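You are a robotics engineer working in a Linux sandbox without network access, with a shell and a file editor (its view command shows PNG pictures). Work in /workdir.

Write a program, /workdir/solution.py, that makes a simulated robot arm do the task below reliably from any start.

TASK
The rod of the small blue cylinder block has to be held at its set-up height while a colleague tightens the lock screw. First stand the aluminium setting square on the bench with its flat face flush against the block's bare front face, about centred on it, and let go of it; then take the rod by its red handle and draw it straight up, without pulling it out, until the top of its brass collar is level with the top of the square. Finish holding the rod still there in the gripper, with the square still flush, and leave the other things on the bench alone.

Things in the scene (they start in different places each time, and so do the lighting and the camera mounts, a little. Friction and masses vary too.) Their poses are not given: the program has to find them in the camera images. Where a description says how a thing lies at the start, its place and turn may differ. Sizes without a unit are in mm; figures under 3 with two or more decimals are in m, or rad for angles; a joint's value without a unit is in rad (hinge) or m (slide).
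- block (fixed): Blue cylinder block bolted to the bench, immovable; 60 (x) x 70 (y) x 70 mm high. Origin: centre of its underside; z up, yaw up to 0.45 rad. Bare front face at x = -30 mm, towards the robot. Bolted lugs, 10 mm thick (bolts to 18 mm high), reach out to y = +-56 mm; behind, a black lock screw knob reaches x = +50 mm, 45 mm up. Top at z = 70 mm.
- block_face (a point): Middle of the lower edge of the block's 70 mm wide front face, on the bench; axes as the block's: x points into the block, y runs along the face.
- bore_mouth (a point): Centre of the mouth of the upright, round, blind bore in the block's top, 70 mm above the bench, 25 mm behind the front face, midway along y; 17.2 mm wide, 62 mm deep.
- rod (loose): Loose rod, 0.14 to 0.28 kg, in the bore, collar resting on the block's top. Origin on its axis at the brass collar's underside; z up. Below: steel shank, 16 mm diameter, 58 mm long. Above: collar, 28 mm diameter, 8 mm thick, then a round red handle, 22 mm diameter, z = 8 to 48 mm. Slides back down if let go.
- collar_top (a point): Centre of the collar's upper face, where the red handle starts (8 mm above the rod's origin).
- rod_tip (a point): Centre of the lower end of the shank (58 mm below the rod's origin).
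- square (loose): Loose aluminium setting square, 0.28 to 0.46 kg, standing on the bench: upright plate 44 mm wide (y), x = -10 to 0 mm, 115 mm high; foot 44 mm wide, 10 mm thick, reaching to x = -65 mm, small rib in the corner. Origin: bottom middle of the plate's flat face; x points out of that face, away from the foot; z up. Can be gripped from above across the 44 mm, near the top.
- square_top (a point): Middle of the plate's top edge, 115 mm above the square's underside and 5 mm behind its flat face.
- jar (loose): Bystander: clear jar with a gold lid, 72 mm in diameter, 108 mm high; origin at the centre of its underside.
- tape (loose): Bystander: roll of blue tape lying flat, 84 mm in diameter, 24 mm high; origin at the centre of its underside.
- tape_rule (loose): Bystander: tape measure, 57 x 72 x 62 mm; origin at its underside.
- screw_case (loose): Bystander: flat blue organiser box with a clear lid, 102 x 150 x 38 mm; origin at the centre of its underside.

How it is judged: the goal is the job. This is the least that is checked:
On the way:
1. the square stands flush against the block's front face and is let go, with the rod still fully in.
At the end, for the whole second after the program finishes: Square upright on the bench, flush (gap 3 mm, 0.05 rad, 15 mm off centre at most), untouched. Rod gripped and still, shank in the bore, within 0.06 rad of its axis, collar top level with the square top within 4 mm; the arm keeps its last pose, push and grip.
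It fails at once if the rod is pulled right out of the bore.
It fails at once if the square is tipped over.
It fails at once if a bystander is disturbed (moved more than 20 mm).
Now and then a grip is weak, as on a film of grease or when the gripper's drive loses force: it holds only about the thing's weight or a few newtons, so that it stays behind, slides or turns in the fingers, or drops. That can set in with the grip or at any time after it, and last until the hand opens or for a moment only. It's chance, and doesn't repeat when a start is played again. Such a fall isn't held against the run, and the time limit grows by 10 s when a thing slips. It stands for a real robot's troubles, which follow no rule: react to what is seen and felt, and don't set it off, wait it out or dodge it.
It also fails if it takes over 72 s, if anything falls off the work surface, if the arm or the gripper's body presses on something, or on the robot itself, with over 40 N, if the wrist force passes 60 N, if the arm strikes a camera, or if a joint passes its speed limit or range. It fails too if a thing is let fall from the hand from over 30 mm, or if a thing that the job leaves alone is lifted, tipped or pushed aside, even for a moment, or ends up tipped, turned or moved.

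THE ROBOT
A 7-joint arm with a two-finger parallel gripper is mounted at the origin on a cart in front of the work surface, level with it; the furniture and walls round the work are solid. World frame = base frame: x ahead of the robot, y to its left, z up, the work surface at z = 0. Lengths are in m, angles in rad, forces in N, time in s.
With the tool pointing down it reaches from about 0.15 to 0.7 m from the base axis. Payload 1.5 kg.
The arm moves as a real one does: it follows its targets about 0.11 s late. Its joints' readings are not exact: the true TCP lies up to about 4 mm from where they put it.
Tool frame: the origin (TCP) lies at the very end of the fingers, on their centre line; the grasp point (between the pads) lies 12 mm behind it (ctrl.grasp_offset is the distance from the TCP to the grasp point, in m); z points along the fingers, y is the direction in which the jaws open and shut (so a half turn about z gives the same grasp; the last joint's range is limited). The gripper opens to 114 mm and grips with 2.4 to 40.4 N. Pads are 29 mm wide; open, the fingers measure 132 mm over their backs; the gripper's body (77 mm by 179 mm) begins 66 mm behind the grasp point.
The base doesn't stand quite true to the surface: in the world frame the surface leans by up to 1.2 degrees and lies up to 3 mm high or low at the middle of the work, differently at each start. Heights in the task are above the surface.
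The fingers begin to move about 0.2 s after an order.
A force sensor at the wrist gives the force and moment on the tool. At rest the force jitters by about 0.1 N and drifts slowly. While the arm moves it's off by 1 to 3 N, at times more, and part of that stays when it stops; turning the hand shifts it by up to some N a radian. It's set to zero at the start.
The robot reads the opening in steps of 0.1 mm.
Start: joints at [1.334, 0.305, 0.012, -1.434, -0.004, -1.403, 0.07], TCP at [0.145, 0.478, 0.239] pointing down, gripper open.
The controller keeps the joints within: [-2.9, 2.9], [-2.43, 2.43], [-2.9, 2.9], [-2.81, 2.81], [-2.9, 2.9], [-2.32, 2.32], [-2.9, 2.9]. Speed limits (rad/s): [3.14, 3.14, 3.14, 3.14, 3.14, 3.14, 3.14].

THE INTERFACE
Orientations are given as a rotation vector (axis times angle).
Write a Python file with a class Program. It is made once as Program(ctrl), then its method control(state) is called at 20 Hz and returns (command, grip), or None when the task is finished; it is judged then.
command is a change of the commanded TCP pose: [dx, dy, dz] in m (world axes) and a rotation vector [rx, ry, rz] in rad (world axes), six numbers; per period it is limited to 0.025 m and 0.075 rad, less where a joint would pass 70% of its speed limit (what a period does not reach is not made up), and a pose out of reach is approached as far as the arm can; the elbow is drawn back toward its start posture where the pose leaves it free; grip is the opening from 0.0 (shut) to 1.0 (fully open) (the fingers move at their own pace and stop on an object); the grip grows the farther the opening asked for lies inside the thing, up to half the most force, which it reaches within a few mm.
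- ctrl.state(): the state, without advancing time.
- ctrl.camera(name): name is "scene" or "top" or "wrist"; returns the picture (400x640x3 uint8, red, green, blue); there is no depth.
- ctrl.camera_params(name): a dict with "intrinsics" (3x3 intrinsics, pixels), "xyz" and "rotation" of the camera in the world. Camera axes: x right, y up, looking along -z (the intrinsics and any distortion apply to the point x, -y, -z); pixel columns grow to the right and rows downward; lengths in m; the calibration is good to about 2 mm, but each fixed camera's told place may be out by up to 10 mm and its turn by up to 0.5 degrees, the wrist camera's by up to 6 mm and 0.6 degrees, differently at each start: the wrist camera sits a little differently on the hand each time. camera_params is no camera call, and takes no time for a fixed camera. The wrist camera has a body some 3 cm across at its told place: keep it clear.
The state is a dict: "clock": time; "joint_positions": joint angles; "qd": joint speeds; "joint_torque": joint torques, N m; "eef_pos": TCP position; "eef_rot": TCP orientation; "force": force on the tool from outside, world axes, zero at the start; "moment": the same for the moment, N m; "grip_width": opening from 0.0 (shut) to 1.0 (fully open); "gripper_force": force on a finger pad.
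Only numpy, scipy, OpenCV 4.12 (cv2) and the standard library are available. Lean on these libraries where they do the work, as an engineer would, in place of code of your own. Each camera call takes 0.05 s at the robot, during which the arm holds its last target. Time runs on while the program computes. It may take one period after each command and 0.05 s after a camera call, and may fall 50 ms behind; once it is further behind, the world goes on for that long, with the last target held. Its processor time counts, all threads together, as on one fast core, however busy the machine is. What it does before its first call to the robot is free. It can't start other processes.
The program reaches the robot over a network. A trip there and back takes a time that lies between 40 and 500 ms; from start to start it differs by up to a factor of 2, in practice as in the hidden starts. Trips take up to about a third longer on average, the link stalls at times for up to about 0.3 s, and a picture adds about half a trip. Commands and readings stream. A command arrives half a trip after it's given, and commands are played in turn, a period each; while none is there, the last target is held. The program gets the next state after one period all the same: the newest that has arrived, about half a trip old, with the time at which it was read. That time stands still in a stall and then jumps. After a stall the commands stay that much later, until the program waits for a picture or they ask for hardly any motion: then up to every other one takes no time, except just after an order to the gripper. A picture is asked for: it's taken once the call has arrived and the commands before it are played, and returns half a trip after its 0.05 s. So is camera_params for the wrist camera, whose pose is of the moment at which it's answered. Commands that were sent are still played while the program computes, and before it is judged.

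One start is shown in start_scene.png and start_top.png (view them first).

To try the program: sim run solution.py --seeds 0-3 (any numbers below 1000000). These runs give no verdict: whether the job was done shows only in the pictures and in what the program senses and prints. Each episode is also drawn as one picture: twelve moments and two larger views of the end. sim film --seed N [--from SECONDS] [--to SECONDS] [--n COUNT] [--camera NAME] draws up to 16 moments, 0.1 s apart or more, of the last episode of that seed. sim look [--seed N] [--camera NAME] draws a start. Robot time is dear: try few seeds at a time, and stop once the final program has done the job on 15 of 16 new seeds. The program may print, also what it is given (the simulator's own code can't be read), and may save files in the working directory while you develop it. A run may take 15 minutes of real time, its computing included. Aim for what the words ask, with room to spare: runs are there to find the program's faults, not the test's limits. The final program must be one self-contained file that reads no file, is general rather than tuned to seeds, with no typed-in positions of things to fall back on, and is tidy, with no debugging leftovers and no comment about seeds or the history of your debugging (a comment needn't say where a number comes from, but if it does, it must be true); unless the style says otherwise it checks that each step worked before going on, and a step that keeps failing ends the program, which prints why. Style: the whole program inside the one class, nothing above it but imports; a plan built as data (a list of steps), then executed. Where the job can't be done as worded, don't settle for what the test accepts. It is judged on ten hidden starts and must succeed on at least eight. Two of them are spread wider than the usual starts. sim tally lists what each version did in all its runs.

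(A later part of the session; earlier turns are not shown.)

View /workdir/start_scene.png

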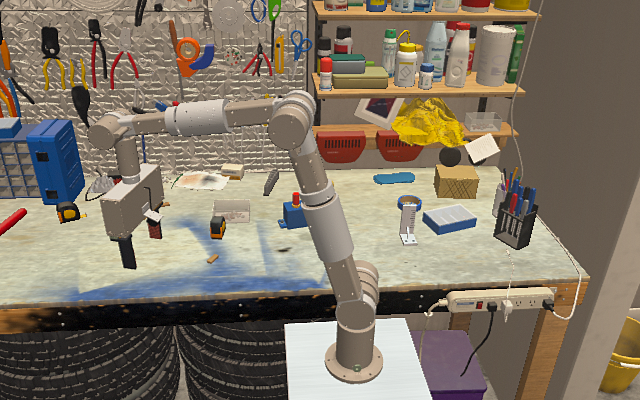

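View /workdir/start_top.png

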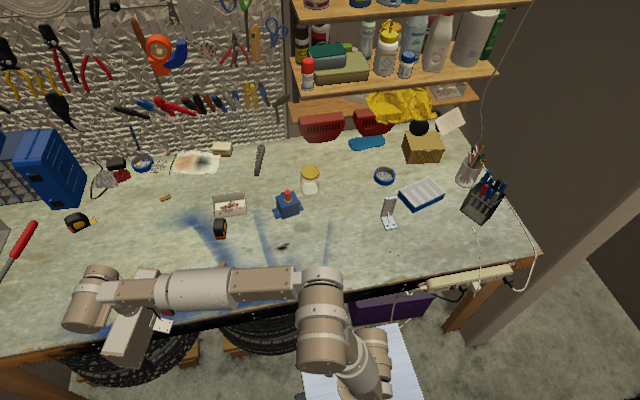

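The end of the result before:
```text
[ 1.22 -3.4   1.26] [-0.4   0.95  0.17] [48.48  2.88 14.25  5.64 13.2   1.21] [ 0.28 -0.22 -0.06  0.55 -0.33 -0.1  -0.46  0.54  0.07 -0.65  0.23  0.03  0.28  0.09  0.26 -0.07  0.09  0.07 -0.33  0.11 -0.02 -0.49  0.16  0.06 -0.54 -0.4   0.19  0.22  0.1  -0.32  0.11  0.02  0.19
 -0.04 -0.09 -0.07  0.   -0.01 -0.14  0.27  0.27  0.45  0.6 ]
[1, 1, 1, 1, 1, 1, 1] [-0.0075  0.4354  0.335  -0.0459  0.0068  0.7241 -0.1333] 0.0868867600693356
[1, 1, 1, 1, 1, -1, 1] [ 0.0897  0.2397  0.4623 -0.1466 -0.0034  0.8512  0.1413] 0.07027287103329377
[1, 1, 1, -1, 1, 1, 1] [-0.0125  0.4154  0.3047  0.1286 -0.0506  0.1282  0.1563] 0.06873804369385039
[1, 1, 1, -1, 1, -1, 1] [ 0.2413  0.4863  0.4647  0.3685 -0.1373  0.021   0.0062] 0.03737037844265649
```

```bash
cd /workdir; cat > solution.py <<'E'
import cv2
import numpy as np
from scipy.optimize import least_squares
from scipy.spatial import cKDTree
from scipy.spatial.transform import Rotation


class Program:
    """Stands the square flush against the block, then holds the rod at the square's height.

    Poses are 4x4 matrices in the frame that the arm's own readings define. Things are located
    by fitting their known edges to wrist pictures; contacts are made by feel. Each step of the
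    plan is a generator of arm commands that raises StepFailed when its own check fails.
    """

    class StepFailed(Exception):
        pass

    # Sizes (m).
    FULL_OPENING = 0.114
    FACE_X = -0.030             # front face, in the block's frame
    BORE_X = -0.005
    BLOCK_TOP = 0.070
    COLLAR = 0.008
    HANDLE_WIDTH = 0.022
    SQUARE_TOP = 0.115
    SQUARE_WIDTH = 0.044

    # Choices (m, rad, N).
    HOVER_Z = 0.145             # TCP height for looking and for passing over things
    SQUARE_GRIP_Z = 0.084
    ROD_GRIP_Z = 0.086
    CARRY_HEIGHT = 0.010        # low, so that a square that slips out stays standing
    STANDOFF = 0.030            # the camera still sees the plate's lower edge from here
    LEAN_BACK = 0.005           # the plate's lower edge meets the face first
    BUMP_FORCE = 12.0
    MAX_FAILURES = 4
    SURVEY_POSES = [(0.34, 0.0, 0.36), (0.36, -0.15, 0.38), (0.36, 0.15, 0.38), (0.28, 0.0, 0.40)]
    SURVEY_PITCH = 0.45

    def __init__(self, ctrl):
        cv2.setNumThreads(1)
        self.ctrl = ctrl
        self.block_model, self.rod_model, self.square_model = self.build_models()

        # (step, what it does, how to back out of it when it fails, step to resume from)
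        self.plan = [
            ("survey", self.survey, self.stay, "survey"),
            ("sight square", self.sight_square, self.stay, "survey"),
            ("grip square", self.grip_square, self.leave_square, "sight square"),
            ("lift square", self.lift_square, self.leave_square, "sight square"),
            ("carry square", self.carry_square, self.leave_square, "sight square"),
            ("set square flush", self.set_square_flush, self.leave_square, "sight square"),
            ("let go of square", self.leave_square, self.stay, "let go of square"),
            ("check square", self.check_square, self.stay, "sight square"),
            ("grip rod", self.grip_rod, self.leave_rod, "check square"),
            ("draw rod", self.draw_rod, self.leave_rod, "check square"),
            ("check rod", self.check_rod, self.leave_rod, "check square"),
        ]

        self.state = ctrl.state()
        told = ctrl.camera_params("wrist")
        self.intrinsics = np.array(told["intrinsics"])
        camera = self.pose(told["xyz"], told["rotation"]) @ np.diag([1.0, -1.0, -1.0, 1.0])
        self.told_mount = np.linalg.inv(self.tcp()) @ camera
        self.mount = self.told_mount    # camera in the tool frame, looking along +z
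        self.aim = self.tcp()           # where the commands sent so far will leave the TCP
        self.opening = self.FULL_OPENING
        self.surveys = 0
        self.block = self.square = None
        self.square_in_hand = self.rod_in_hand = None
        self.commands = self.execute()

    def control(self, state):
        self.state = state
        return next(self.commands, None)

    def execute(self):
        names = [step[0] for step in self.plan]
        failures = dict.fromkeys(names, 0)
        index = 0
        while index < len(self.plan):
            name, action, back_out, resume = self.plan[index]
            try:
                outcome = yield from action()
                self.report(f"{name}: {outcome or 'done'}")
                index += 1
            except self.StepFailed as reason:
                self.report(f"{name} failed: {reason}")
                failures[name] += 1
                try:
                    yield from back_out()
                except self.StepFailed as worse:
                    self.report(f"giving up: could not back out of '{name}': {worse}")
                    return
                if failures[name] >= self.MAX_FAILURES:
                    self.report(f"giving up: '{name}' keeps failing: {reason}")
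                    return
                index = names.index(resume)

    def report(self, text):
        print(f"{self.state['clock']:5.1f} s  {text}")

    # ------------------------------------------------------------------ steps

    def survey(self):
        """Finds the block, the square and the bystanders from high above the bench."""
        place = self.SURVEY_POSES[self.surveys % len(self.SURVEY_POSES)]
        self.surveys += 1
        self.opening = self.FULL_OPENING
        yield from self.move(self.pose(place, (0, -self.SURVEY_PITCH, 0)) @ self.downward(), 0.3)
        view = self.look()
        self.calibrate_mount(view)
        self.block = self.find_block(view)
        self.square = self.find_square(view)
        self.obstacles = self.find_obstacles(view)
        return f"block {self.describe(self.block)}, square {self.describe(self.square)}"

    def sight_square(self):
        """Locates the square closely from just above it."""
        self.opening = self.SQUARE_WIDTH + 0.030
        for _ in range(3):
            hover = self.square @ self.downward(-0.005, self.HOVER_Z)
            yield from self.move(hover, 0.25)
            view = self.look()
            self.calibrate_mount(view)
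            guesses = self.square @ self.grid(x=(0.036, 0.002), y=(0.020, 0.002), yaw=(0.24, 0.08))
            seen = self.locate(view, self.square_model, guesses, (0.01, 0.01, 0.004, 0.01, 0.01, 0.1),
                               "square", [self.block_solid()])
            shift = np.linalg.norm(seen[:2, 3] - self.square[:2, 3])
            self.square = seen
            if shift < 0.012:
                self.block = self.on_bench_as(self.block, self.square, keep_height=True)
                return self.describe(self.square)
        raise self.StepFailed("the square's place does not settle")

    def grip_square(self):
        yield from self.move(self.square @ self.downward(-0.005, self.SQUARE_GRIP_Z), 0.10)
        yield from self.close_on(self.SQUARE_WIDTH)
        self.empty_force = yield from self.feel()
        self.square_in_hand = np.linalg.inv(self.tcp()) @ self.square
        return f"{self.width() * 1e3:.1f} mm wide, {self.state['gripper_force']:.0f} N"

    def lift_square(self):
        yield from self.move(self.pose(self.square[:3, 2] * self.CARRY_HEIGHT) @ self.aim, 0.03)
        self.check_square_in_hand(self.look(), 0.004, 0.06)

    def carry_square(self):
        """Carries the square low over the bench to just before the block's face."""
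        goal = self.block @ self.pose((self.FACE_X - self.STANDOFF, 0, self.CARRY_HEIGHT))
        for waypoint in self.route(self.tcp() @ self.square_in_hand, goal):
            while True:
                target = waypoint @ np.linalg.inv(self.square_in_hand)
                way = target[:3, 3] - self.aim[:3, 3]
                # A square that slips while going face first tips easily, so that is done slowly.
                forward = max(way @ waypoint[:3, 0], 0) / max(np.linalg.norm(way), 1e-6)
                loaded = yield from self.feel()
                if (yield from self.move(target, 0.12 - 0.06 * forward, self.load_watch(loaded))):
                    break
                self.check_square_in_hand(self.look(), 0.003, 0.04)

    def set_square_flush(self):
        """Lines the square up by sight, then feels for the block's face and for the bench."""
        view = self.look()
        self.check_square_in_hand(view, 0.003, 0.04)
        guesses = self.block @ self.grid(x=(0.012, 0.001), y=(0.012, 0.001), yaw=(0.06, 0.03))
        held = (self.square_model, view["tcp"] @ self.square_in_hand)
        self.block = self.locate(view, self.seated_model(), guesses,
                                 (0.01, 0.01, 0.005, 0.003, 0.003, 0.1), "block", [held])
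        near = self.block @ self.pose((self.FACE_X - 0.003, 0, 0.004), (0, -self.LEAN_BACK, 0))
        yield from self.move(near @ np.linalg.inv(self.square_in_hand), 0.04)
        self.check_square_in_hand(self.look(), 0.002, 0.025)
        to_face = yield from self.touch(self.block[:3, 0], 0.008, 2.0, 0.8)
        to_bench = yield from self.touch(-self.block[:3, 2], 0.009, 2.5, 2.5)
        return f"face felt after {to_face * 1e3:.1f} mm, bench after {to_bench * 1e3:.1f} mm"

    def leave_square(self):
        """Stands the square on the bench if it is still aloft, opens, and rises clear of it."""
        if self.square_in_hand is not None:
            held = self.aim @ self.square_in_hand
            height = (np.linalg.inv(self.block) @ held)[2, 3]
            if height > 0.003:
                yield from self.move(self.pose((0, 0, 0.001 - height)) @ self.aim, 0.02,
                                     self.push_watch(self.block[:3, 2], 5.0))
            self.square = self.on_bench_as(self.tcp() @ self.square_in_hand, self.block)
            self.square_in_hand = None
        yield from self.open_to(self.SQUARE_WIDTH + 0.020)
        yield from self.rise()

    def check_square(self):
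        """Looks at the square and the block together, from above the rod."""
        self.opening = self.HANDLE_WIDTH + 0.040
        yield from self.move(self.block @ self.downward(self.BORE_X, self.HOVER_Z), 0.10)
        view = self.look()
        guesses = self.block @ self.grid(x=(0.005, 0.001), y=(0.005, 0.001))
        self.block = self.locate(view, self.seated_model(), guesses,
                                 (0.005, 0.005, 0.003, 0.003, 0.003, 0.05), "block",
                                 [(self.square_model, self.square)])
        guesses = (self.on_bench_as(self.square, self.block)
                   @ self.grid(x=(0.012, 0.001), y=(0.008, 0.001), yaw=(0.12, 0.04)))
        self.square = self.locate(view, self.square_model, guesses,
                                  (0.005, 0.005, 0.0003, 0.001, 0.001, 0.1), "square",
                                  [self.block_solid()])
        fit = np.linalg.inv(self.block) @ self.square
        gap, aside, turn = self.FACE_X - fit[0, 3], fit[1, 3], self.yaw(fit)
        outcome = f"gap {gap * 1e3:.1f} mm, {aside * 1e3:.1f} mm off centre, turned {turn:.3f} rad"
        if abs(gap) > 0.0018 or abs(aside) > 0.008 or abs(turn) > 0.03:
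            raise self.StepFailed(outcome)
        return outcome

    def grip_rod(self):
        self.opening = self.HANDLE_WIDTH + 0.014
        yield from self.move(self.block @ self.downward(self.BORE_X, self.ROD_GRIP_Z), 0.08)
        self.empty_force = yield from self.feel()
        yield from self.close_on(self.HANDLE_WIDTH)
        side_force = yield from self.relieve()
        view = self.look()
        self.seated_tcp = view["tcp"]
        seated = self.block @ self.pose((self.BORE_X, 0, self.BLOCK_TOP))
        self.rod_in_hand = np.linalg.inv(view["tcp"]) @ self.locate(
            view, self.rod_model, seated @ self.grid(x=(0.002, 0.001), y=(0.002, 0.001)),
            (0.002, 0.002, 0.001, 0.005, 0.005, 0.001), "rod")
        self.rod_slip = 0.0
        return f"{self.width() * 1e3:.1f} mm wide, side force {side_force:.1f} N"

    def draw_rod(self):
        yield from self.move(self.pose(self.block[:3, 2] * self.rod_shortfall()) @ self.aim, 0.025,
                             in_contact=True)
        return f"side force {(yield from self.relieve()):.1f} N"

    def check_rod(self):
        """Trims the height until two pictures running show the rod level and still."""
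        good = 0
        for _ in range(6):
            before = self.rod_slip
            self.rod_slip = self.measure_rod_slip(self.look())
            if not self.holding(self.HANDLE_WIDTH):
                raise self.StepFailed("the grip on the rod has gone weak")
            if abs(self.rod_slip) > 0.0015:
                raise self.StepFailed(f"the rod has slid {self.rod_slip * 1e3:.1f} mm in the fingers")
            shortfall = self.rod_shortfall()
            if abs(shortfall) > 0.001:
                good = 0
                yield from self.move(self.pose(self.block[:3, 2] * shortfall) @ self.aim, 0.02,
                                     in_contact=True)
                continue
            good = good + 1 if abs(self.rod_slip - before) < 0.0004 else 1
            if good == 2:
                return f"collar {-shortfall * 1e3:+.1f} mm from level, slid {self.rod_slip * 1e3:.1f} mm"
            yield from self.pause(6)
        raise self.StepFailed("the rod does not stay at its height")

    def leave_rod(self):
        """Lowers the rod onto its seat, opens, and rises clear of it."""
        if self.rod_in_hand is not None:
            drawn = self.SQUARE_TOP - self.BLOCK_TOP - self.COLLAR - self.rod_shortfall()
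            if drawn > 0.003:
                yield from self.move(self.pose(self.block[:3, 2] * (0.002 - drawn)) @ self.aim, 0.03,
                                     self.push_watch(self.block[:3, 2], 6.0), in_contact=True)
            self.rod_in_hand = None
        yield from self.open_to(self.HANDLE_WIDTH + 0.014)
        yield from self.rise()

    def stay(self):
        yield from self.pause(1)

    # ------------------------------------------------------------------ checks on what is held

    def holding(self, width):
        return abs(self.width() - width) < 0.004 and self.state["gripper_force"] > 8.0

    def check_square_in_hand(self, view, max_shift, max_turn):
        """Updates the square's pose in the hand; fails if it has slipped."""
        if not self.holding(self.SQUARE_WIDTH):
            raise self.StepFailed("the grip on the square has gone weak")
        expected = view["tcp"] @ self.square_in_hand
        guesses = expected @ self.grid(x=(0.003, 0.001), y=(0.002, 0.001))
        seen = self.locate(view, self.square_model, guesses, (0.003, 0.003, 0.003, 0.03, 0.03, 0.03),
                           "square", [self.block_solid()])
        top = np.array([-0.005, 0, self.SQUARE_TOP, 1])
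        shift = np.linalg.norm((seen - expected) @ top)
        turn = Rotation.from_matrix(seen[:3, :3] @ expected[:3, :3].T).magnitude()
        self.square_in_hand = np.linalg.inv(view["tcp"]) @ seen
        if shift > max_shift or turn > max_turn:
            raise self.StepFailed(f"the square has slipped {shift * 1e3:.1f} mm, {turn:.2f} rad")

    def measure_rod_slip(self, view):
        """How far the rod has slid down through the fingers since it was gripped."""
        expected = view["tcp"] @ self.rod_in_hand
        guesses = expected @ self.pose((0, 0, -0.019)) @ self.grid(z=(0.022, 0.0005))
        seen = self.locate(view, self.rod_model, guesses, (0.0003, 0.0003, 0.005, 0.003, 0.003, 0.001),
                           "rod")
        return -(np.linalg.inv(expected) @ seen)[2, 3]

    def rod_shortfall(self):
        """How far the collar's top is below the square's top."""
        drawn = (self.tcp() - self.seated_tcp)[:3, 3] @ self.block[:3, 2] - self.rod_slip
        return self.SQUARE_TOP - self.BLOCK_TOP - self.COLLAR - drawn

    def load_watch(self, loaded):
        """A test that turns true when the square's weight or the grip on it seems lost."""
        recent = []

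        def lost():
            recent.append(self.state["force"][2] - loaded[2])
            return (len(recent) >= 3 and min(recent[-3:]) > 1.5) or not self.holding(self.SQUARE_WIDTH)
        return lost

    def push_watch(self, direction, limit):
        """A test that turns true when the push on the tool along direction has grown by limit."""
        start = self.state["force"] @ direction
        return lambda: self.state["force"] @ direction - start > limit

    # ------------------------------------------------------------------ motion

    def tcp(self):
        return self.pose(self.state["eef_pos"], self.state["eef_rot"])

    def width(self):
        return self.state["grip_width"] * self.FULL_OPENING

    def command(self, shift=(0, 0, 0), turn=(0, 0, 0)):
        self.aim = self.pose(self.aim[:3, 3] + shift,
                             (Rotation.from_rotvec(turn) * Rotation.from_matrix(self.aim[:3, :3])).as_rotvec())
        return np.r_[shift, turn], self.opening / self.FULL_OPENING

    def pause(self, periods):
        for _ in range(periods):
            yield self.command()

    def settle(self):
        """Waits for the arm to catch up. The wrist camera's pose is answered only after all
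        commands are played, so asking for it outlasts any delay of the link."""
        yield from self.pause(4)
        self.ctrl.camera_params("wrist")
        self.state = self.ctrl.state()

    def move(self, target, speed, stop_if=None, in_contact=False):
        """Moves straight to target at a mean speed; returns False if stop_if ended it early."""
        shift = target[:3, 3] - self.aim[:3, 3]
        turn = Rotation.from_matrix(target[:3, :3] @ self.aim[:3, :3].T).as_rotvec()
        distance = np.linalg.norm(shift)
        duration = max(distance / speed, np.linalg.norm(turn) / 0.8, np.sqrt(distance / 0.12), 0.15)
        phase = np.linspace(0, np.pi, int(np.ceil(duration * 20)) + 1)
        start_force = self.state["force"]
        arrived, bumped = True, False
        for share in np.diff(-np.cos(phase)) / 2:
            yield self.command(shift * share, turn * share)
            bumped = np.linalg.norm(self.state["force"] - start_force) > self.BUMP_FORCE
            if bumped or (stop_if and stop_if()):
                arrived = False
                # The commands still on their way are taken back.
                overrun = (self.tcp()[:3, 3] - self.aim[:3, 3]) / 6
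                for _ in range(6):
                    yield self.command(overrun)
                break
        yield from self.settle()
        miss = np.linalg.norm(self.tcp()[:3, 3] - target[:3, 3])
        if not in_contact:
            self.aim = self.tcp()
        if bumped:
            raise self.StepFailed("the hand met something on its way")
        if arrived and miss > 0.015:
            raise self.StepFailed(f"the hand stopped {miss * 1e3:.0f} mm short")
        return arrived

    def rise(self):
        height = (np.linalg.inv(self.block) @ self.aim)[2, 3]
        yield from self.move(self.pose(self.block[:3, 2] * (self.HOVER_Z - height)) @ self.aim, 0.12)

    def feel(self):
        """The force on the tool, averaged over a few periods."""
        forces = [self.state["force"]]
        for _ in range(2):
            yield self.command()
            forces.append(self.state["force"])
        return np.mean(forces, axis=0)

    def touch(self, direction, reach, contact, rest):
        """Creeps along direction to a push of contact N, then eases off to rest N.
        Returns the distance travelled."""
        free = yield from self.feel()
        start = self.aim[:3, 3].copy()

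        def push():
            return (free - self.state["force"]) @ direction

        while True:
            while push() < contact:
                if (self.aim[:3, 3] - start) @ direction > reach:
                    raise self.StepFailed("no contact where it was expected")
                yield self.command(direction * 0.00015)
            yield self.command(direction * -0.0005)
            yield from self.settle()
            break
        for _ in range(3):
            if push() < rest + 1.0:
                break
            yield self.command(direction * -min((push() - rest) / 10000, 0.0005))
            yield from self.settle()
        return (self.aim[:3, 3] - start) @ direction

    def relieve(self):
        """Yields sideways until the rod no longer presses on the bore; returns the force left."""
        for _ in range(4):
            force = (yield from self.feel()) - self.empty_force
            force -= self.block[:3, 2] * (force @ self.block[:3, 2])
            size = np.linalg.norm(force)
            if size < 2.5:
                break
            yield self.command(force / size * min(size / 10000, 0.001))
            yield from self.settle()
        return size

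    def close_on(self, width):
        self.opening = 0.0
        for _ in range(50):
            yield self.command()
            if self.holding(width):
                yield from self.pause(3)
                return
            if self.width() < width - 0.008:
                break
        raise self.StepFailed(f"no firm grip: {self.width() * 1e3:.1f} mm open, "
                              f"{self.state['gripper_force']:.1f} N")

    def open_to(self, width):
        self.opening = width
        for _ in range(50):
            yield self.command()
            if self.width() > width - 0.006:
                self.aim = self.tcp()
                return
        raise self.StepFailed("the fingers do not open")

    def route(self, start, goal):
        """Poses for the square from start to goal: back out, across, and in, by the shortest
        way that keeps clear of the block and the bystanders."""
        outline = np.array([(x, y) for x in np.linspace(-0.065, 0, 5) for y in (-0.022, 0, 0.022)]
                           + [(0.010, -0.031), (0.010, 0.031)]) @ (1, 1j)
        block = self.place(self.block, self.block_model["points"])[:, :2]
        things = cKDTree(np.vstack([self.obstacles, block]))
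        shares = np.linspace(0, 1, 16)

        def cost(poses):
            total = 0.0
            for a, b in zip(poses, poses[1:]):
                here, there = a[:2, 3] @ (1, 1j), b[:2, 3] @ (1, 1j)
                yaws = self.yaw(a) + shares * (self.yaw(b) - self.yaw(a))
                swept = (here + shares * (there - here))[:, None] + np.exp(1j * yaws)[:, None] * outline
                room = things.query(np.stack([swept.real, swept.imag], -1), distance_upper_bound=0.03)[0]
                crowding = np.clip(1 - room.min(axis=1) / 0.025, 0, 1) ** 2
                total += 0.03 + abs(there - here) * (1 + 100 * crowding.mean())
            return total

        backs = np.arange(0, 0.22, 0.03)
        outs = [[]] + [[self.pose(-back * self.block[:3, :3] @ (1, 0, 0)) @ start] for back in backs[1:]]
        ins = [[]] + [[goal @ self.pose((-back, 0, 0))] for back in backs[1:]]
        return min(([start] + out + into + [goal] for out in outs for into in ins), key=cost)[1:]

    # ------------------------------------------------------------------ finding things

    def look(self):
        """A wrist picture with the hand's pose and opening, and its edge strength by direction."""
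        image = self.ctrl.camera("wrist")
        self.state = self.ctrl.state()
        smooth = cv2.GaussianBlur(image.astype(np.float32), (0, 0), 0.7)
        gx, gy = (cv2.Sobel(smooth, cv2.CV_32F, *order, scale=1 / 8) for order in ((1, 0), (0, 1)))
        mean = np.full((1, 3), 1 / 3, np.float32)
        xx, xy, yy = (cv2.transform(a * b, mean) for a, b in ((gx, gx), (gx, gy), (gy, gy)))
        edges = []
        for angle in np.arange(8) * np.pi / 8:
            c, s = float(np.cos(angle)), float(np.sin(angle))
            across = c * c * xx + 2 * c * s * xy + s * s * yy
            edges.append(cv2.dilate((across / (xx + yy + 12)) ** 4, np.ones((3, 3))))
        return {"image": image, "smooth": smooth, "edges": np.array(edges), "tcp": self.tcp(),
                "hand": self.hand_model(self.width())}

    def calibrate_mount(self, view):
        """Corrects the camera's place on the hand so that the fingers appear where they are."""
        previous, self.mount = self.mount, self.told_mount
        guesses = view["tcp"] @ self.grid(x=(0.009, 0.001), y=(0.009, 0.001), z=(0.006, 0.002))
        try:
            seen = self.locate(view, view["hand"], guesses, (0.005, 0.005, 0.005, 0.004, 0.004, 0.004),
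                               "hand")
        except self.StepFailed:
            self.mount = previous
            if previous is self.told_mount:
                raise
        else:
            self.mount = np.linalg.inv(seen) @ view["tcp"] @ self.told_mount

    def find_block(self, view):
        """Tries the block's model at every bright red spot with blue round it."""
        hsv = cv2.cvtColor(view["image"], cv2.COLOR_RGB2HSV)
        red = cv2.inRange(hsv, (0, 170, 50), (7, 255, 255)) | cv2.inRange(hsv, (172, 170, 50), (180, 255, 255))
        blue = cv2.blur(cv2.inRange(hsv, (95, 110, 20), (125, 255, 255)), (51, 51))
        _, _, stats, centres = cv2.connectedComponentsWithStats(red)
        spots = [centre for centre, area in zip(centres[1:], stats[1:, cv2.CC_STAT_AREA])
                 if area > 40 and blue[int(centre[1]), int(centre[0])] > 30]
        if not spots:
            raise self.StepFailed("no red handle on a blue block in sight")
        around = (self.grid(x=(0.018, 0.003), y=(0.018, 0.003), yaw=(0.8, 0.1))
                  @ self.pose((-self.BORE_X, 0, 0)))
        guesses = np.concatenate([self.pose((x, y, 0)) @ around
                                  for x, y in self.back_project(view, np.array(spots), 0.1)])
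        return self.locate(view, self.seated_model(), guesses, (0.01, 0.01, 0.005, 0.01, 0.01, 0.1),
                           "block", tries=3)

    def find_square(self, view):
        """Tries the square's model all over the part of the bench that the arm can work on."""
        guesses = self.pose((0.55, 0, 0)) @ self.grid(x=(0.2, 0.005), y=(0.42, 0.005), yaw=(1.05, 0.15))
        free = np.linalg.norm(guesses[:, :2, 3] - self.block[:2, 3], axis=1) > 0.05
        guesses = guesses[free & (np.linalg.norm(guesses[:, :2, 3], axis=1) < 0.78)]
        return self.locate(view, self.square_model, guesses, (0.01, 0.01, 0.005, 0.01, 0.01, 0.1),
                           "square", [self.block_solid()], tries=6)

    def find_obstacles(self, view):
        """Points of the bench under the bystanders, which are deep blue, black or gold."""
        hsv = cv2.cvtColor(view["image"], cv2.COLOR_RGB2HSV)
        known = np.zeros(hsv.shape[:2], np.uint8)
        parts = [(view["hand"]["boxes"][k], view["tcp"]) for k in range(len(view["hand"]["boxes"]))]
        for model, pose in (self.block_solid(), (self.square_model, self.square)):
            parts += [(box, pose) for box in model["boxes"]]
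        for box, pose in parts:
            corners = np.array(np.meshgrid(*box.T)).reshape(3, -1).T
            pixels = self.project(np.linalg.inv(view["tcp"] @ self.mount) @ pose, corners)
            cv2.fillConvexPoly(known, cv2.convexHull(pixels.astype(np.int32)), 255)
        unknown = ~cv2.dilate(known, np.ones((9, 9)))
        points = []
        for low, high, least, height in (((95, 170, 15), (125, 255, 255), 3, 0.0),
                                         ((0, 0, 0), (180, 255, 70), 15, 0.0),
                                         ((15, 170, 70), (35, 255, 255), 15, 0.108)):
            mask = cv2.morphologyEx(cv2.inRange(hsv, low, high) & unknown, cv2.MORPH_OPEN,
                                    np.ones((least, least)))
            points.append(self.back_project(view, np.argwhere(mask[::2, ::2])[:, ::-1] * 2.0, height))
        return np.vstack(points)

    def locate(self, view, model, guesses, spread, name, others=(), tries=1):
        """The pose of a model: the best of the guesses, refined on the picture's edges.
        spread is how far a guess may be out along and about the model's own axes."""
        to_camera = np.linalg.inv(view["tcp"] @ self.mount)
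        solids = list(others) + ([] if model is view["hand"] else [(view["hand"], view["tcp"])])
        if tries == 1:
            shown = self.visible(view, model, guesses[len(guesses) // 2], solids)
        else:
            shown = ~self.hidden(model["boxes"], np.array([-0.2, 0, 0.5]), model["points"])
        if shown.sum() < 12:
            raise self.StepFailed(f"the {name} is out of sight")
        some = np.flatnonzero(shown)
        few = some[np.linspace(0, len(some) - 1, 20).astype(int)]
        guesses = guesses[np.argsort(-self.score(view, model, few, to_camera @ guesses))[:1500]]
        guesses = guesses[np.argsort(-self.score(view, model, some[::2], to_camera @ guesses))]
        fits = []
        while len(fits) < tries and len(guesses):
            fits.append(self.refine(view, model, guesses[0], np.array(spread), solids))
            guesses = guesses[np.linalg.norm(guesses[:, :3, 3] - guesses[0, :3, 3], axis=1) > 0.012]
        match, pose = max(fits, key=lambda fit: fit[0])
        if match < 0.5:
            raise self.StepFailed(f"the {name} is not where it was looked for ({match:.0%} of its edges)")
        return pose

    def score(self, view, model, chosen, poses):
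        """Mean edge strength under the chosen model points for each pose in the camera's frame."""
        points, tangents = model["points"][chosen], model["tangents"][chosen]
        ends = np.c_[np.vstack([points, points + 0.002 * tangents]), np.ones(2 * len(points))]
        cameras = (self.intrinsics @ poses[:, :3]).astype(np.float32)
        _, rows, columns = view["edges"].shape
        scores = []
        for batch in np.array_split(cameras, len(cameras) // 2000 + 1):
            u, v, depth = (batch[:, k] @ ends.T.astype(np.float32) for k in range(3))
            (u, u2), (v, v2) = np.hsplit(u / depth, 2), np.hsplit(v / depth, 2)
            direction = np.rint(np.arctan2(u2 - u, v - v2) * (8 / np.pi)).astype(np.int32) & 7
            inside = (u > 0) & (u < columns - 1) & (v > 0) & (v < rows - 1)
            index = (direction * rows + (v + 0.5).astype(np.int32)) * columns + (u + 0.5).astype(np.int32)
            scores.append((view["edges"].take(index, mode="clip") * inside).mean(axis=1))
        return np.concatenate(scores)

    def refine(self, view, model, guess, spread, solids):
        """Pulls the model's edges onto the picture's; returns the share that match, and the pose."""
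        to_camera = np.linalg.inv(view["tcp"] @ self.mount) @ guess
        change = np.zeros(6)

        def changed(scaled):
            return self.pose(*np.split(scaled * spread, 2))

        for reach in (4.0, 2.5, 1.5):
            shown = self.visible(view, model, guess @ changed(change), solids)
            if shown.sum() < 12:
                return 0.0, guess
            points = model["points"][shown]
            pixels = self.project(to_camera @ changed(change), points)
            along = self.project(to_camera @ changed(change), points + 1e-4 * model["tangents"][shown]) - pixels
            normals = along[:, ::-1] * (1, -1) / np.linalg.norm(along, axis=1, keepdims=True)
            offsets, found = self.nearest_edges(view, pixels, normals, reach)
            targets = pixels + offsets[:, None] * normals

            def misses(scaled):
                error = np.sum((self.project(to_camera @ changed(scaled), points) - targets) * normals, axis=1)
                return error[found]

            def residuals(scaled):
                error = misses(scaled)
                return np.r_[np.arctan(error / (0.3 * reach)) * 0.3 * reach, scaled]

            change = least_squares(residuals, change, method="lm", xtol=1e-3, ftol=1e-3, max_nfev=60).x
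        return np.sum(np.abs(misses(change)) < 0.8) / len(points), guess @ changed(change)

    @staticmethod
    def nearest_edges(view, pixels, normals, reach):
        """Offset along each normal to the strongest edge nearby, and whether there is one."""
        steps = np.arange(-reach - 1, reach + 1.01, 0.25)
        lines = (pixels[:, None] + steps[:, None] * normals[:, None]).astype(np.float32)
        colours = cv2.remap(view["smooth"], lines, None, cv2.INTER_CUBIC, borderMode=cv2.BORDER_REPLICATE)
        slope = np.linalg.norm(colours[:, 4:] - colours[:, :-4], axis=2)
        before, here, after, steps = slope[:, :-2], slope[:, 1:-1], slope[:, 2:], steps[3:-3]
        peaks = here * (here >= before) * (here > after) * (here > 6)
        best = np.arange(len(pixels)), np.argmax(np.sqrt(peaks) * np.exp(-0.5 * (steps / reach) ** 2), axis=1)
        curvature = np.minimum(before[best] - 2 * here[best] + after[best], -1e-6)
        between = np.clip((before[best] - after[best]) / (2 * curvature), -0.5, 0.5)
        return steps[best[1]] + 0.25 * between, peaks[best] > 0

    def visible(self, view, model, pose, solids):
        """Which of the model's points are in the picture and hidden by nothing."""
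        camera = view["tcp"] @ self.mount
        pixels = self.project(np.linalg.inv(camera) @ pose, model["points"])
        shown = np.all((pixels > 4) & (pixels < np.array(view["image"].shape[1::-1]) - 5), axis=1)
        for solid, where, margin in [(model, pose, 0.0)] + [(*other, 0.001) for other in solids]:
            to_solid = np.linalg.inv(where)
            shown &= ~self.hidden(solid["boxes"] + np.array([[-margin], [margin]]), (to_solid @ camera)[:3, 3],
                                  self.place(to_solid @ pose, model["points"]))
        return shown

    @staticmethod
    def hidden(boxes, eye, points):
        """Whether the line of sight to each point passes through any of the boxes."""
        inner = boxes + np.array([[0.0002], [-0.0002]])
        crossings = (inner[None] - eye) / (points - eye + 1e-12)[:, None, None]
        enter, leave = crossings.min(axis=2).max(axis=2), crossings.max(axis=2).min(axis=2)
        return np.any((enter < leave) & (enter < 1) & (leave > 0), axis=1)

    def project(self, pose_in_camera, points):
        rays = self.place(pose_in_camera, points) @ self.intrinsics.T
        return rays[:, :2] / rays[:, 2:]

    def back_project(self, view, pixels, height):
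        camera = view["tcp"] @ self.mount
        rays = np.c_[pixels, np.ones(len(pixels))] @ np.linalg.inv(self.intrinsics).T @ camera[:3, :3].T
        return camera[:2, 3] + rays[:, :2] * (height - camera[2, 3]) / rays[:, 2:]

    # ------------------------------------------------------------------ models (drawn in mm)

    @staticmethod
    def model(lines, boxes):
        """Points and tangents every few mm along polylines, and boxes that block the view."""
        points, tangents = [], []
        for line in lines:
            for a, b in zip(np.array(line[:-1], float), np.array(line[1:], float)):
                length = np.linalg.norm(b - a)
                count = max(int(length / 2.5) - 1, 1)
                points += [a + (b - a) * share for share in np.linspace(0, 1, count + 2)[1:-1]]
                tangents += [(b - a) / length] * count
        return {"points": np.array(points) / 1e3, "tangents": np.array(tangents),
                "boxes": np.sort(np.array(boxes, float), axis=1) / 1e3}

    def build_models(self):
        def rectangle(x0, x1, y, z):
            return [(x0, -y, z), (x1, -y, z), (x1, y, z), (x0, y, z), (x0, -y, z)]

        def circle(radius, z):
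            return [(radius * np.cos(a), radius * np.sin(a), z) for a in np.linspace(0, 2 * np.pi, 41)]

        sides = (-1, 1)
        block = self.model(
            [rectangle(-30, 30, 35, 70)]
            + [[(x, -35, 0), (x, 35, 0)] for x in (-30, 30)]
            + [[(x, 35 * s, 0), (x, 35 * s, 70)] for x in (-30, 30) for s in sides]
            + [[(-20, 35 * s, 10), (-20, 56 * s, 10), (20, 56 * s, 10), (20, 35 * s, 10)] for s in sides],
            [[(-30, -35, 0), (30, 35, 70)], [(-20, -56, 0), (20, 56, 10)], [(30, -11, 34), (50, 11, 56)]])
        rod = self.model([circle(11, 48), circle(14, 8)],
                         [[(-11, -11, 8), (11, 11, 48)], [(-13, -13, 0), (13, 13, 8)]])
        square = self.model(
            [rectangle(-10, 0, 22, 115), rectangle(-65, -10, 22, 10), [(0, -22, 0), (0, 22, 0)]]
            + [[(x, 22 * s, z), (x, 22 * s, 115)] for x, z in ((-10, 10), (0, 0)) for s in sides],
            [[(-10, -22, 0), (0, 22, 115)], [(-65, -22, 0), (0, 22, 10)], [(-38, -3, 10), (-10, 3, 36)]])
        return block, rod, square

    def seated_model(self):
        """The block with the rod fully in."""
        seat = np.array([self.BORE_X, 0, self.BLOCK_TOP])
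        return {key: np.concatenate([self.block_model[key], self.rod_model[key] + seat * (key != "tangents")])
                for key in self.block_model}

    def block_solid(self):
        return self.seated_model(), self.block

    def hand_model(self, opening):
        """The fingers, their pads and the gripper's body in the tool frame."""
        lines, boxes = [], [[(-38.5, -90, -200), (38.5, 90, -78)]]
        for side in (-1, 1):
            pad, inner, outer = (side * (opening * 500 + depth) for depth in (0, 3, 9))
            lines += [[(13.2, inner, -1.2), (13.2, pad, -1.2), (-13.2, pad, -1.2), (-13.2, pad, -48.5),
                       (-13.2, inner, -48.5), (13.2, inner, -48.5), (13.2, inner, -1.2)],
                      [(14.5, inner, 0), (14.5, outer, 0), (14.5, outer, -40)]]
            boxes += [[(-13.2, pad, -48.5), (13.2, inner, -1.2)], [(-14.5, inner, -78), (14.5, outer, 0)]]
        return self.model(lines, boxes)

    # ------------------------------------------------------------------ poses

    @staticmethod
    def pose(position=(0, 0, 0), rotation_vector=(0, 0, 0)):
        matrix = np.eye(4)
        matrix[:3, :3] = cv2.Rodrigues(np.array(rotation_vector, float))[0]
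        matrix[:3, 3] = position
        return matrix

    def downward(self, x=0.0, z=0.0):
        """The tool pointing down at (x, 0, z) of a thing's frame, jaws along its y, camera ahead."""
        return self.pose((x, 0, z), (np.pi, 0, 0))

    @staticmethod
    def grid(x=(0, 1), y=(0, 1), z=(0, 1), yaw=(0, 1)):
        """Poses about the identity; each argument is (half range, step)."""
        axes = [np.arange(-round(half / step), round(half / step) + 1) * step for half, step in (x, y, z, yaw)]
        *position, angle = (values.ravel() for values in np.meshgrid(*axes, indexing="ij"))
        poses = np.tile(np.eye(4), (len(angle), 1, 1))
        poses[:, :3, 3] = np.transpose(position)
        poses[:, 0, 0] = poses[:, 1, 1] = np.cos(angle)
        poses[:, 1, 0], poses[:, 0, 1] = np.sin(angle), -np.sin(angle)
        return poses

    def on_bench_as(self, pose, standing, keep_height=False):
        """pose, set upright on the plane that another thing stands on."""
        relative = np.linalg.inv(standing) @ pose
        upright = standing @ self.pose(relative[:3, 3] * (1, 1, 0), (0, 0, self.yaw(relative)))
        if keep_height:
            upright[:3, 3] = pose[:3, 3]
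        return upright

    @staticmethod
    def place(pose, points):
        return points @ pose[:3, :3].T + pose[:3, 3]

    @staticmethod
    def yaw(pose):
        return np.arctan2(pose[1, 0], pose[0, 0])

    def describe(self, pose):
        return "at ({:.3f}, {:.3f}, {:.3f}), yaw {:.2f}".format(*pose[:3, 3], self.yaw(pose))
E
cat > off.py <<'E'
import numpy as np,cv2,pickle,time
from scipy.spatial.transform import Rotation as R
from solution import Program
np.set_printoptions(precision=2,suppress=True,linewidth=200)
class C:
    def __init__(s,pics): s.P=pics;s.i=0
    def state(s): return s.P[s.i][3]
    def camera(s,n): return s.P[s.i][1]
    def camera_params(s,n): return s.P[s.i][2]
class D(Program):
    ov=[]
    def refine(s,view,model,guess,spread,solids):
        m,p=super().refine(view,model,guess,spread,solids); s.fits.append((m,p,model,solids)); return m,p
    def locate(s,view,model,g,sp,name,*a,**k):
        s.fits=[];t=time.process_time()
        try: return super().locate(view,model,g,sp,name,*a,**k)
        finally:
          if s.fits:
            m,p,_,so=max(s.fits,key=lambda f:f[0])
            if s.verbose: print('   ',name,np.array([f[0] for f in s.fits]),p[:3,3]*1e3,'rot deg',R.from_matrix(p[:3,:3]).as_euler('xyz',True),'%.2fs'%(time.process_time()-t))
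            px=s.project(np.linalg.inv(view['tcp']@s.mount)@p,model['points'][s.visible(view,model,p,so)])
            view.setdefault('px',[]).append(px)
    verbose=True
def draw(view,z=2):
    im=cv2.resize(view['image'][...,::-1],None,fx=z,fy=z,interpolation=cv2.INTER_CUBIC)
    for px in view.get('px',[]):
        for u in px: cv2.circle(im,tuple(np.int32(((u+.5)*z-.5)*16)),12,(0,255,0),-1,cv2.LINE_AA,4)
    return im
E
cat > t.py <<'E'
from off import *
L,P=pickle.load(open('d/p1.pk','rb'));c=C(P[2:]);p=D(c);V=[]
for i in range(11):
    c.i=i;t=time.process_time();v=p.look();V.append(v);print(i,time.process_time()-t)
    p.calibrate_mount(v);print('  mount',p.mount[:3,3]*1e3,R.from_matrix(p.told_mount[:3,:3].T@p.mount[:3,:3]).as_rotvec(True))
for i in (2,3,4): p.block=p.find_block(V[i])
for i in (5,6,7,8): p.find_square(V[i])
cv2.imwrite('m.png',np.vstack([np.hstack([draw(V[i],3)[:1100,500:1700] for i in r]) for r in ((4,3),(6,8))]))
E
OPENBLAS_NUM_THREADS=1 python3 t.py
```

View /workdir/m.png

```text
0 0.026305169999999933
Traceback (most recent call last):
  File "/workdir/t.py", line 5, in <module>
    p.calibrate_mount(v);print('  mount',p.mount[:3,3]*1e3,R.from_matrix(p.told_mount[:3,:3].T@p.mount[:3,:3]).as_rotvec(True))
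    ~~~~~~~~~~~~~~~~~^^^
  File "/workdir/solution.py", line 484, in calibrate_mount
    seen = self.locate(view, view["hand"], guesses, (0.005, 0.005, 0.005, 0.004, 0.004, 0.004),
  File "/workdir/off.py", line 16, in locate
    try: return super().locate(view,model,g,sp,name,*a,**k)
                ~~~~~~~~~~~~~~^^^^^^^^^^^^^^^^^^^^^^^^^^^^^
  File "/workdir/solution.py", line 549, in locate
    raise self.StepFailed(f"the {name} is out of sight")
solution.Program.StepFailed: the hand is out of sight
```

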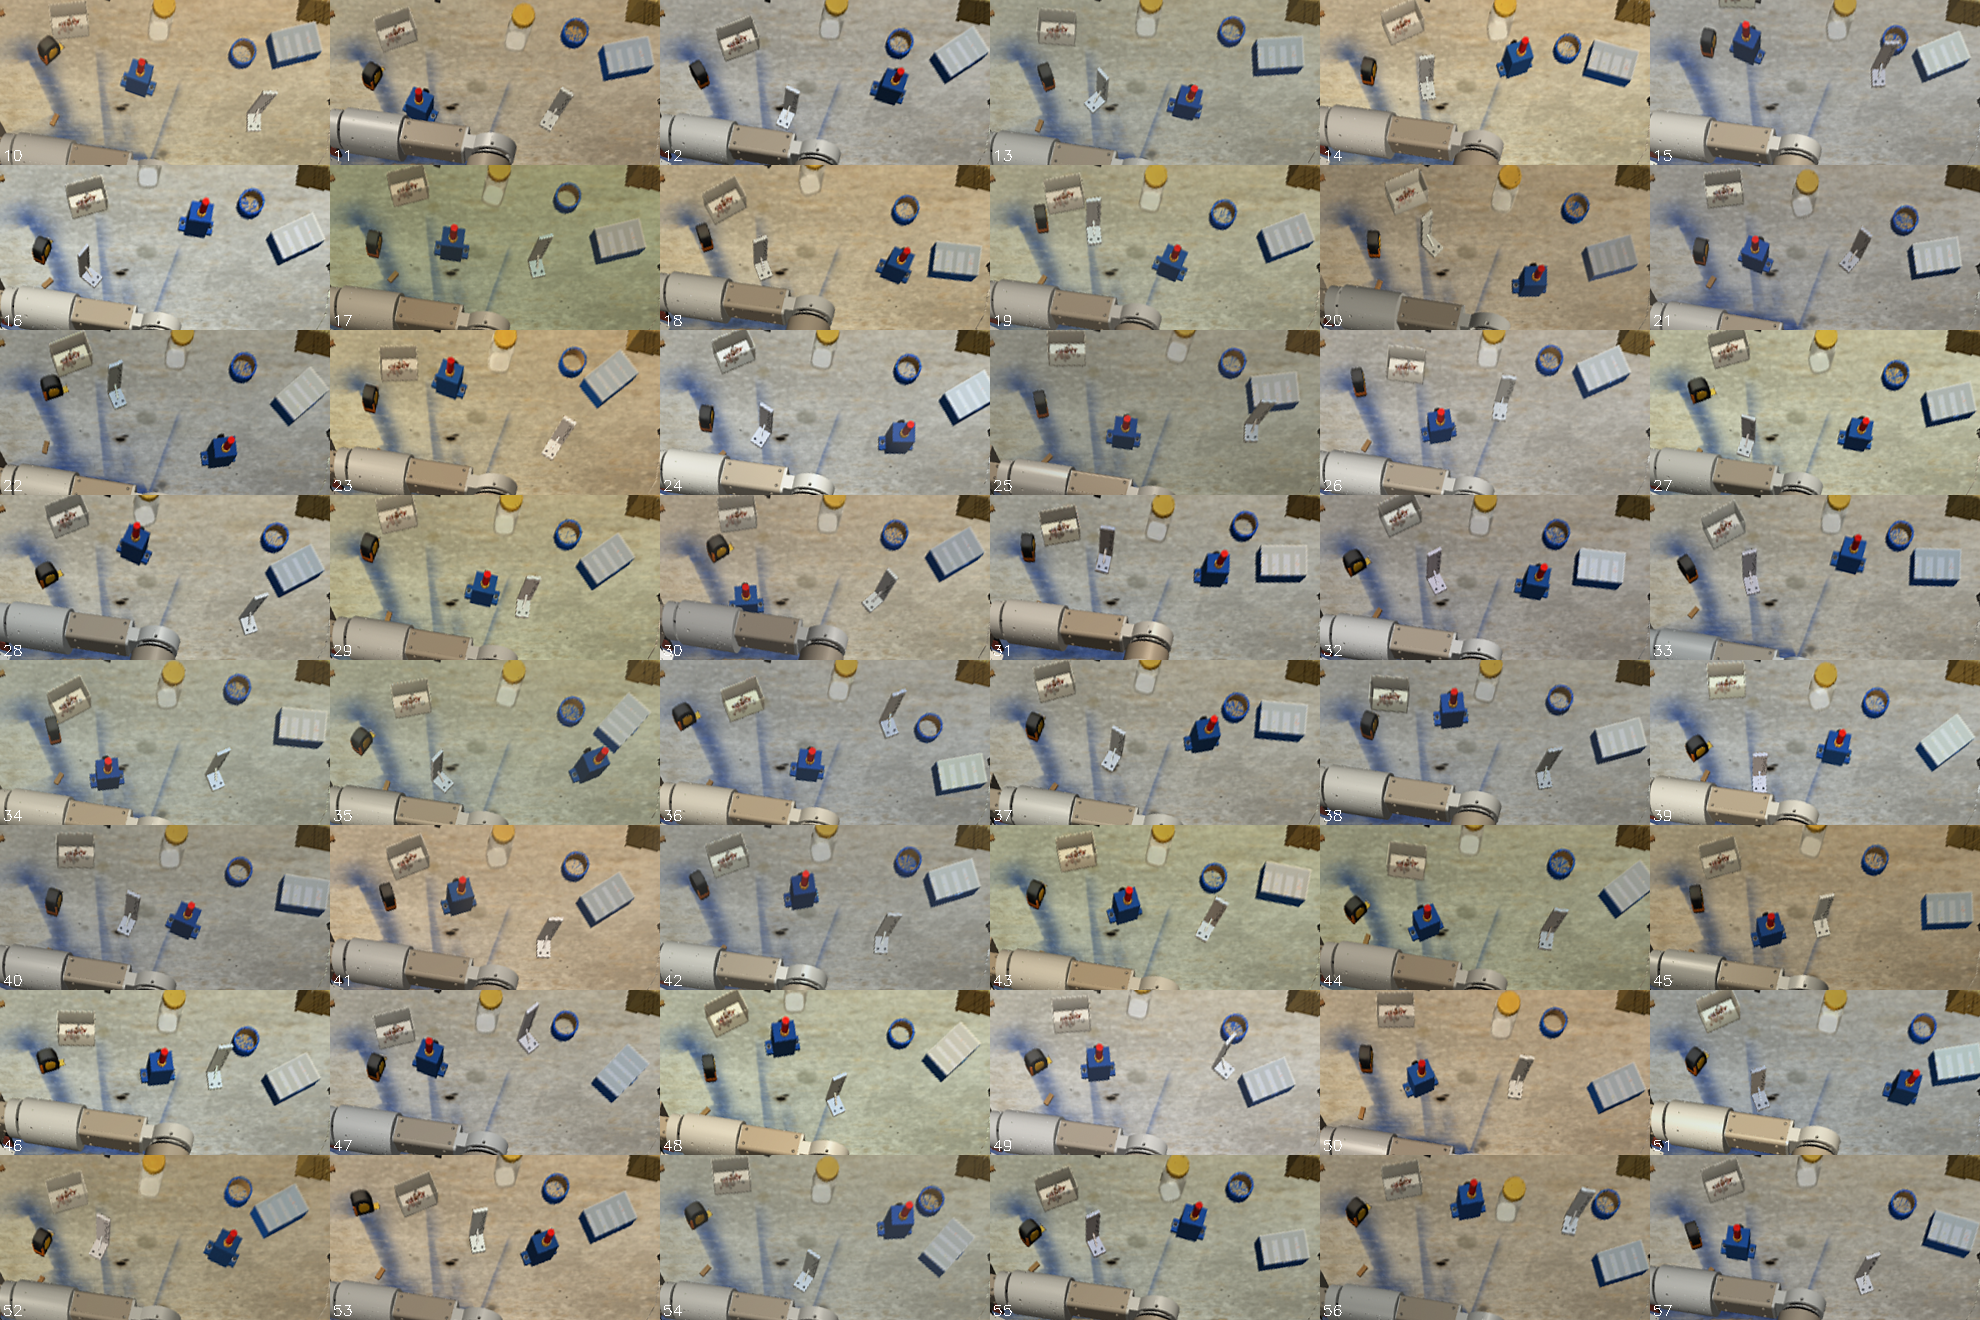

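```bash
cd /workdir; sed -i 's/\[\[(-38.5, -90, -200), (38.5, 90, -78)\]\]/[[(-38.5, -90, -200), (38.5, 90, -126)], [(-15, -90, -126), (15, 90, -82)]]/' solution.py; OPENBLAS_NUM_THREADS=1 python3 t.py
```

View /workdir/m.png

```text
0 0.01893357699999998
    hand [0.93] [143.19 473.3  238.55] rot deg [-179.61    0.36   73.47] 0.01s
  mount [  69.23  -26.21 -162.52] [0.06 0.14 0.18]
1 0.021412978000000027
    hand [0.94] [399.91 218.35 274.13] rot deg [179.97  -0.24  -0.1 ] 0.01s
  mount [  69.21  -26.24 -162.53] [0.06 0.15 0.17]
2 0.02035268699999998
    hand [0.92] [580.09 208.39 203.65] rot deg [179.95  -0.22  -0.09] 0.01s
  mount [  69.22  -26.22 -162.49] [0.06 0.14 0.17]
3 0.02066915800000002
    hand [0.9] [650.76 207.79 164.38] rot deg [179.99  -0.32  11.38] 0.01s
  mount [  69.24  -26.28 -162.48] [0.04 0.16 0.17]
4 0.02120609799999995
    hand [0.92] [499.92 197.28 182.45] rot deg [-179.99  -23.16   11.32] 0.01s
  mount [  69.25  -26.25 -162.5 ] [0.05 0.15 0.18]
5 0.02171436900000001
    hand [0.92] [500.95  -1.62 303.7 ] rot deg [179.95  -0.26  -0.08] 0.01s
  mount [  69.23  -26.21 -162.49] [0.05 0.14 0.18]
6 0.024645358999999978
    hand [0.93] [ 419.29 -171.63  182.43] rot deg [-179.99  -23.17   -0.07] 0.01s
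  mount [  69.25  -26.23 -162.49] [0.05 0.15 0.18]
7 0.026275009999999988
    hand [0.92] [ 500.21 -171.75  183.92] rot deg [179.96  -0.27  -0.09] 0.01s
  mount [  69.24  -26.25 -162.5 ] [0.05 0.15 0.16]
8 0.026075640999999927
    hand [0.93] [ 570.44 -171.81  153.79] rot deg [179.95  -0.27  -0.09] 0.01s
  mount [  69.25  -26.21 -162.5 ] [0.05 0.14 0.16]
9 0.02628145999999998
    hand [0.93] [ 569.81 -171.68  153.98] rot deg [-179.98   -0.24   -0.22] 0.01s
  mount [  69.12  -26.57 -162.55] [0.06 0.23 0.05]
10 0.028997200999999917
    hand [0.84] [ 570.4  -171.2   155.41] rot deg [179.91  -0.25  -0.19] 0.01s
  mount [  68.57  -25.75 -161.16] [0.06 0.12 0.06]
    block [0.85 0.34 0.35] [676.14 234.78  -0.08] rot deg [  0.84   0.56 -24.31] 0.06s
    block [0.93 0.15 0.31] [677.16 233.58  -0.93] rot deg [  0.93   0.54 -24.44] 0.06s
    block [0.87 0.24 0.23] [677.56 235.29   0.48] rot deg [  0.36   0.37 -24.21] 0.06s
    square [0.95 0.1  0.06 0.1  0.08 0.08] [ 568.09 -156.68   -7.24] rot deg [ 0.72 -0.04 10.84] 0.19s
    square [0.91 0.51 0.41 0.27 0.34 0.25] [ 568.   -158.67   -7.28] rot deg [ 0.78  0.3  11.3 ] 0.20s
    square [0.08 0.11 0.11 0.15 0.45 0.05] [ 575.45 -154.34   -3.26] rot deg [-0.06 -0.05 11.22] 0.17s
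Traceback (most recent call last):
  File "/workdir/t.py", line 7, in <module>
    for i in (5,6,7,8): p.find_square(V[i])
                        ~~~~~~~~~~~~~^^^^^^
  File "/workdir/solution.py", line 515, in find_square
    return self.locate(view, self.square_model, guesses, (0.01, 0.01, 0.005, 0.01, 0.01, 0.1),
           ~~~~~~~~~~~^^^^^^^^^^^^^^^^^^^^^^^^^^^^^^^^^^^^^^^^^^^^^^^^^^^^^^^^^^^^^^^^^^^^^^^^
  File "/workdir/off.py", line 16, in locate
    try: return super().locate(view,model,g,sp,name,*a,**k)
                ~~~~~~~~~~~~~~^^^^^^^^^^^^^^^^^^^^^^^^^^^^^
  File "/workdir/solution.py", line 560, in locate
    raise self.StepFailed(f"the {name} is not where it was looked for ({match:.0%} of its edges)")
solution.Program.StepFailed: the square is not where it was looked for (45% of its edges)
```

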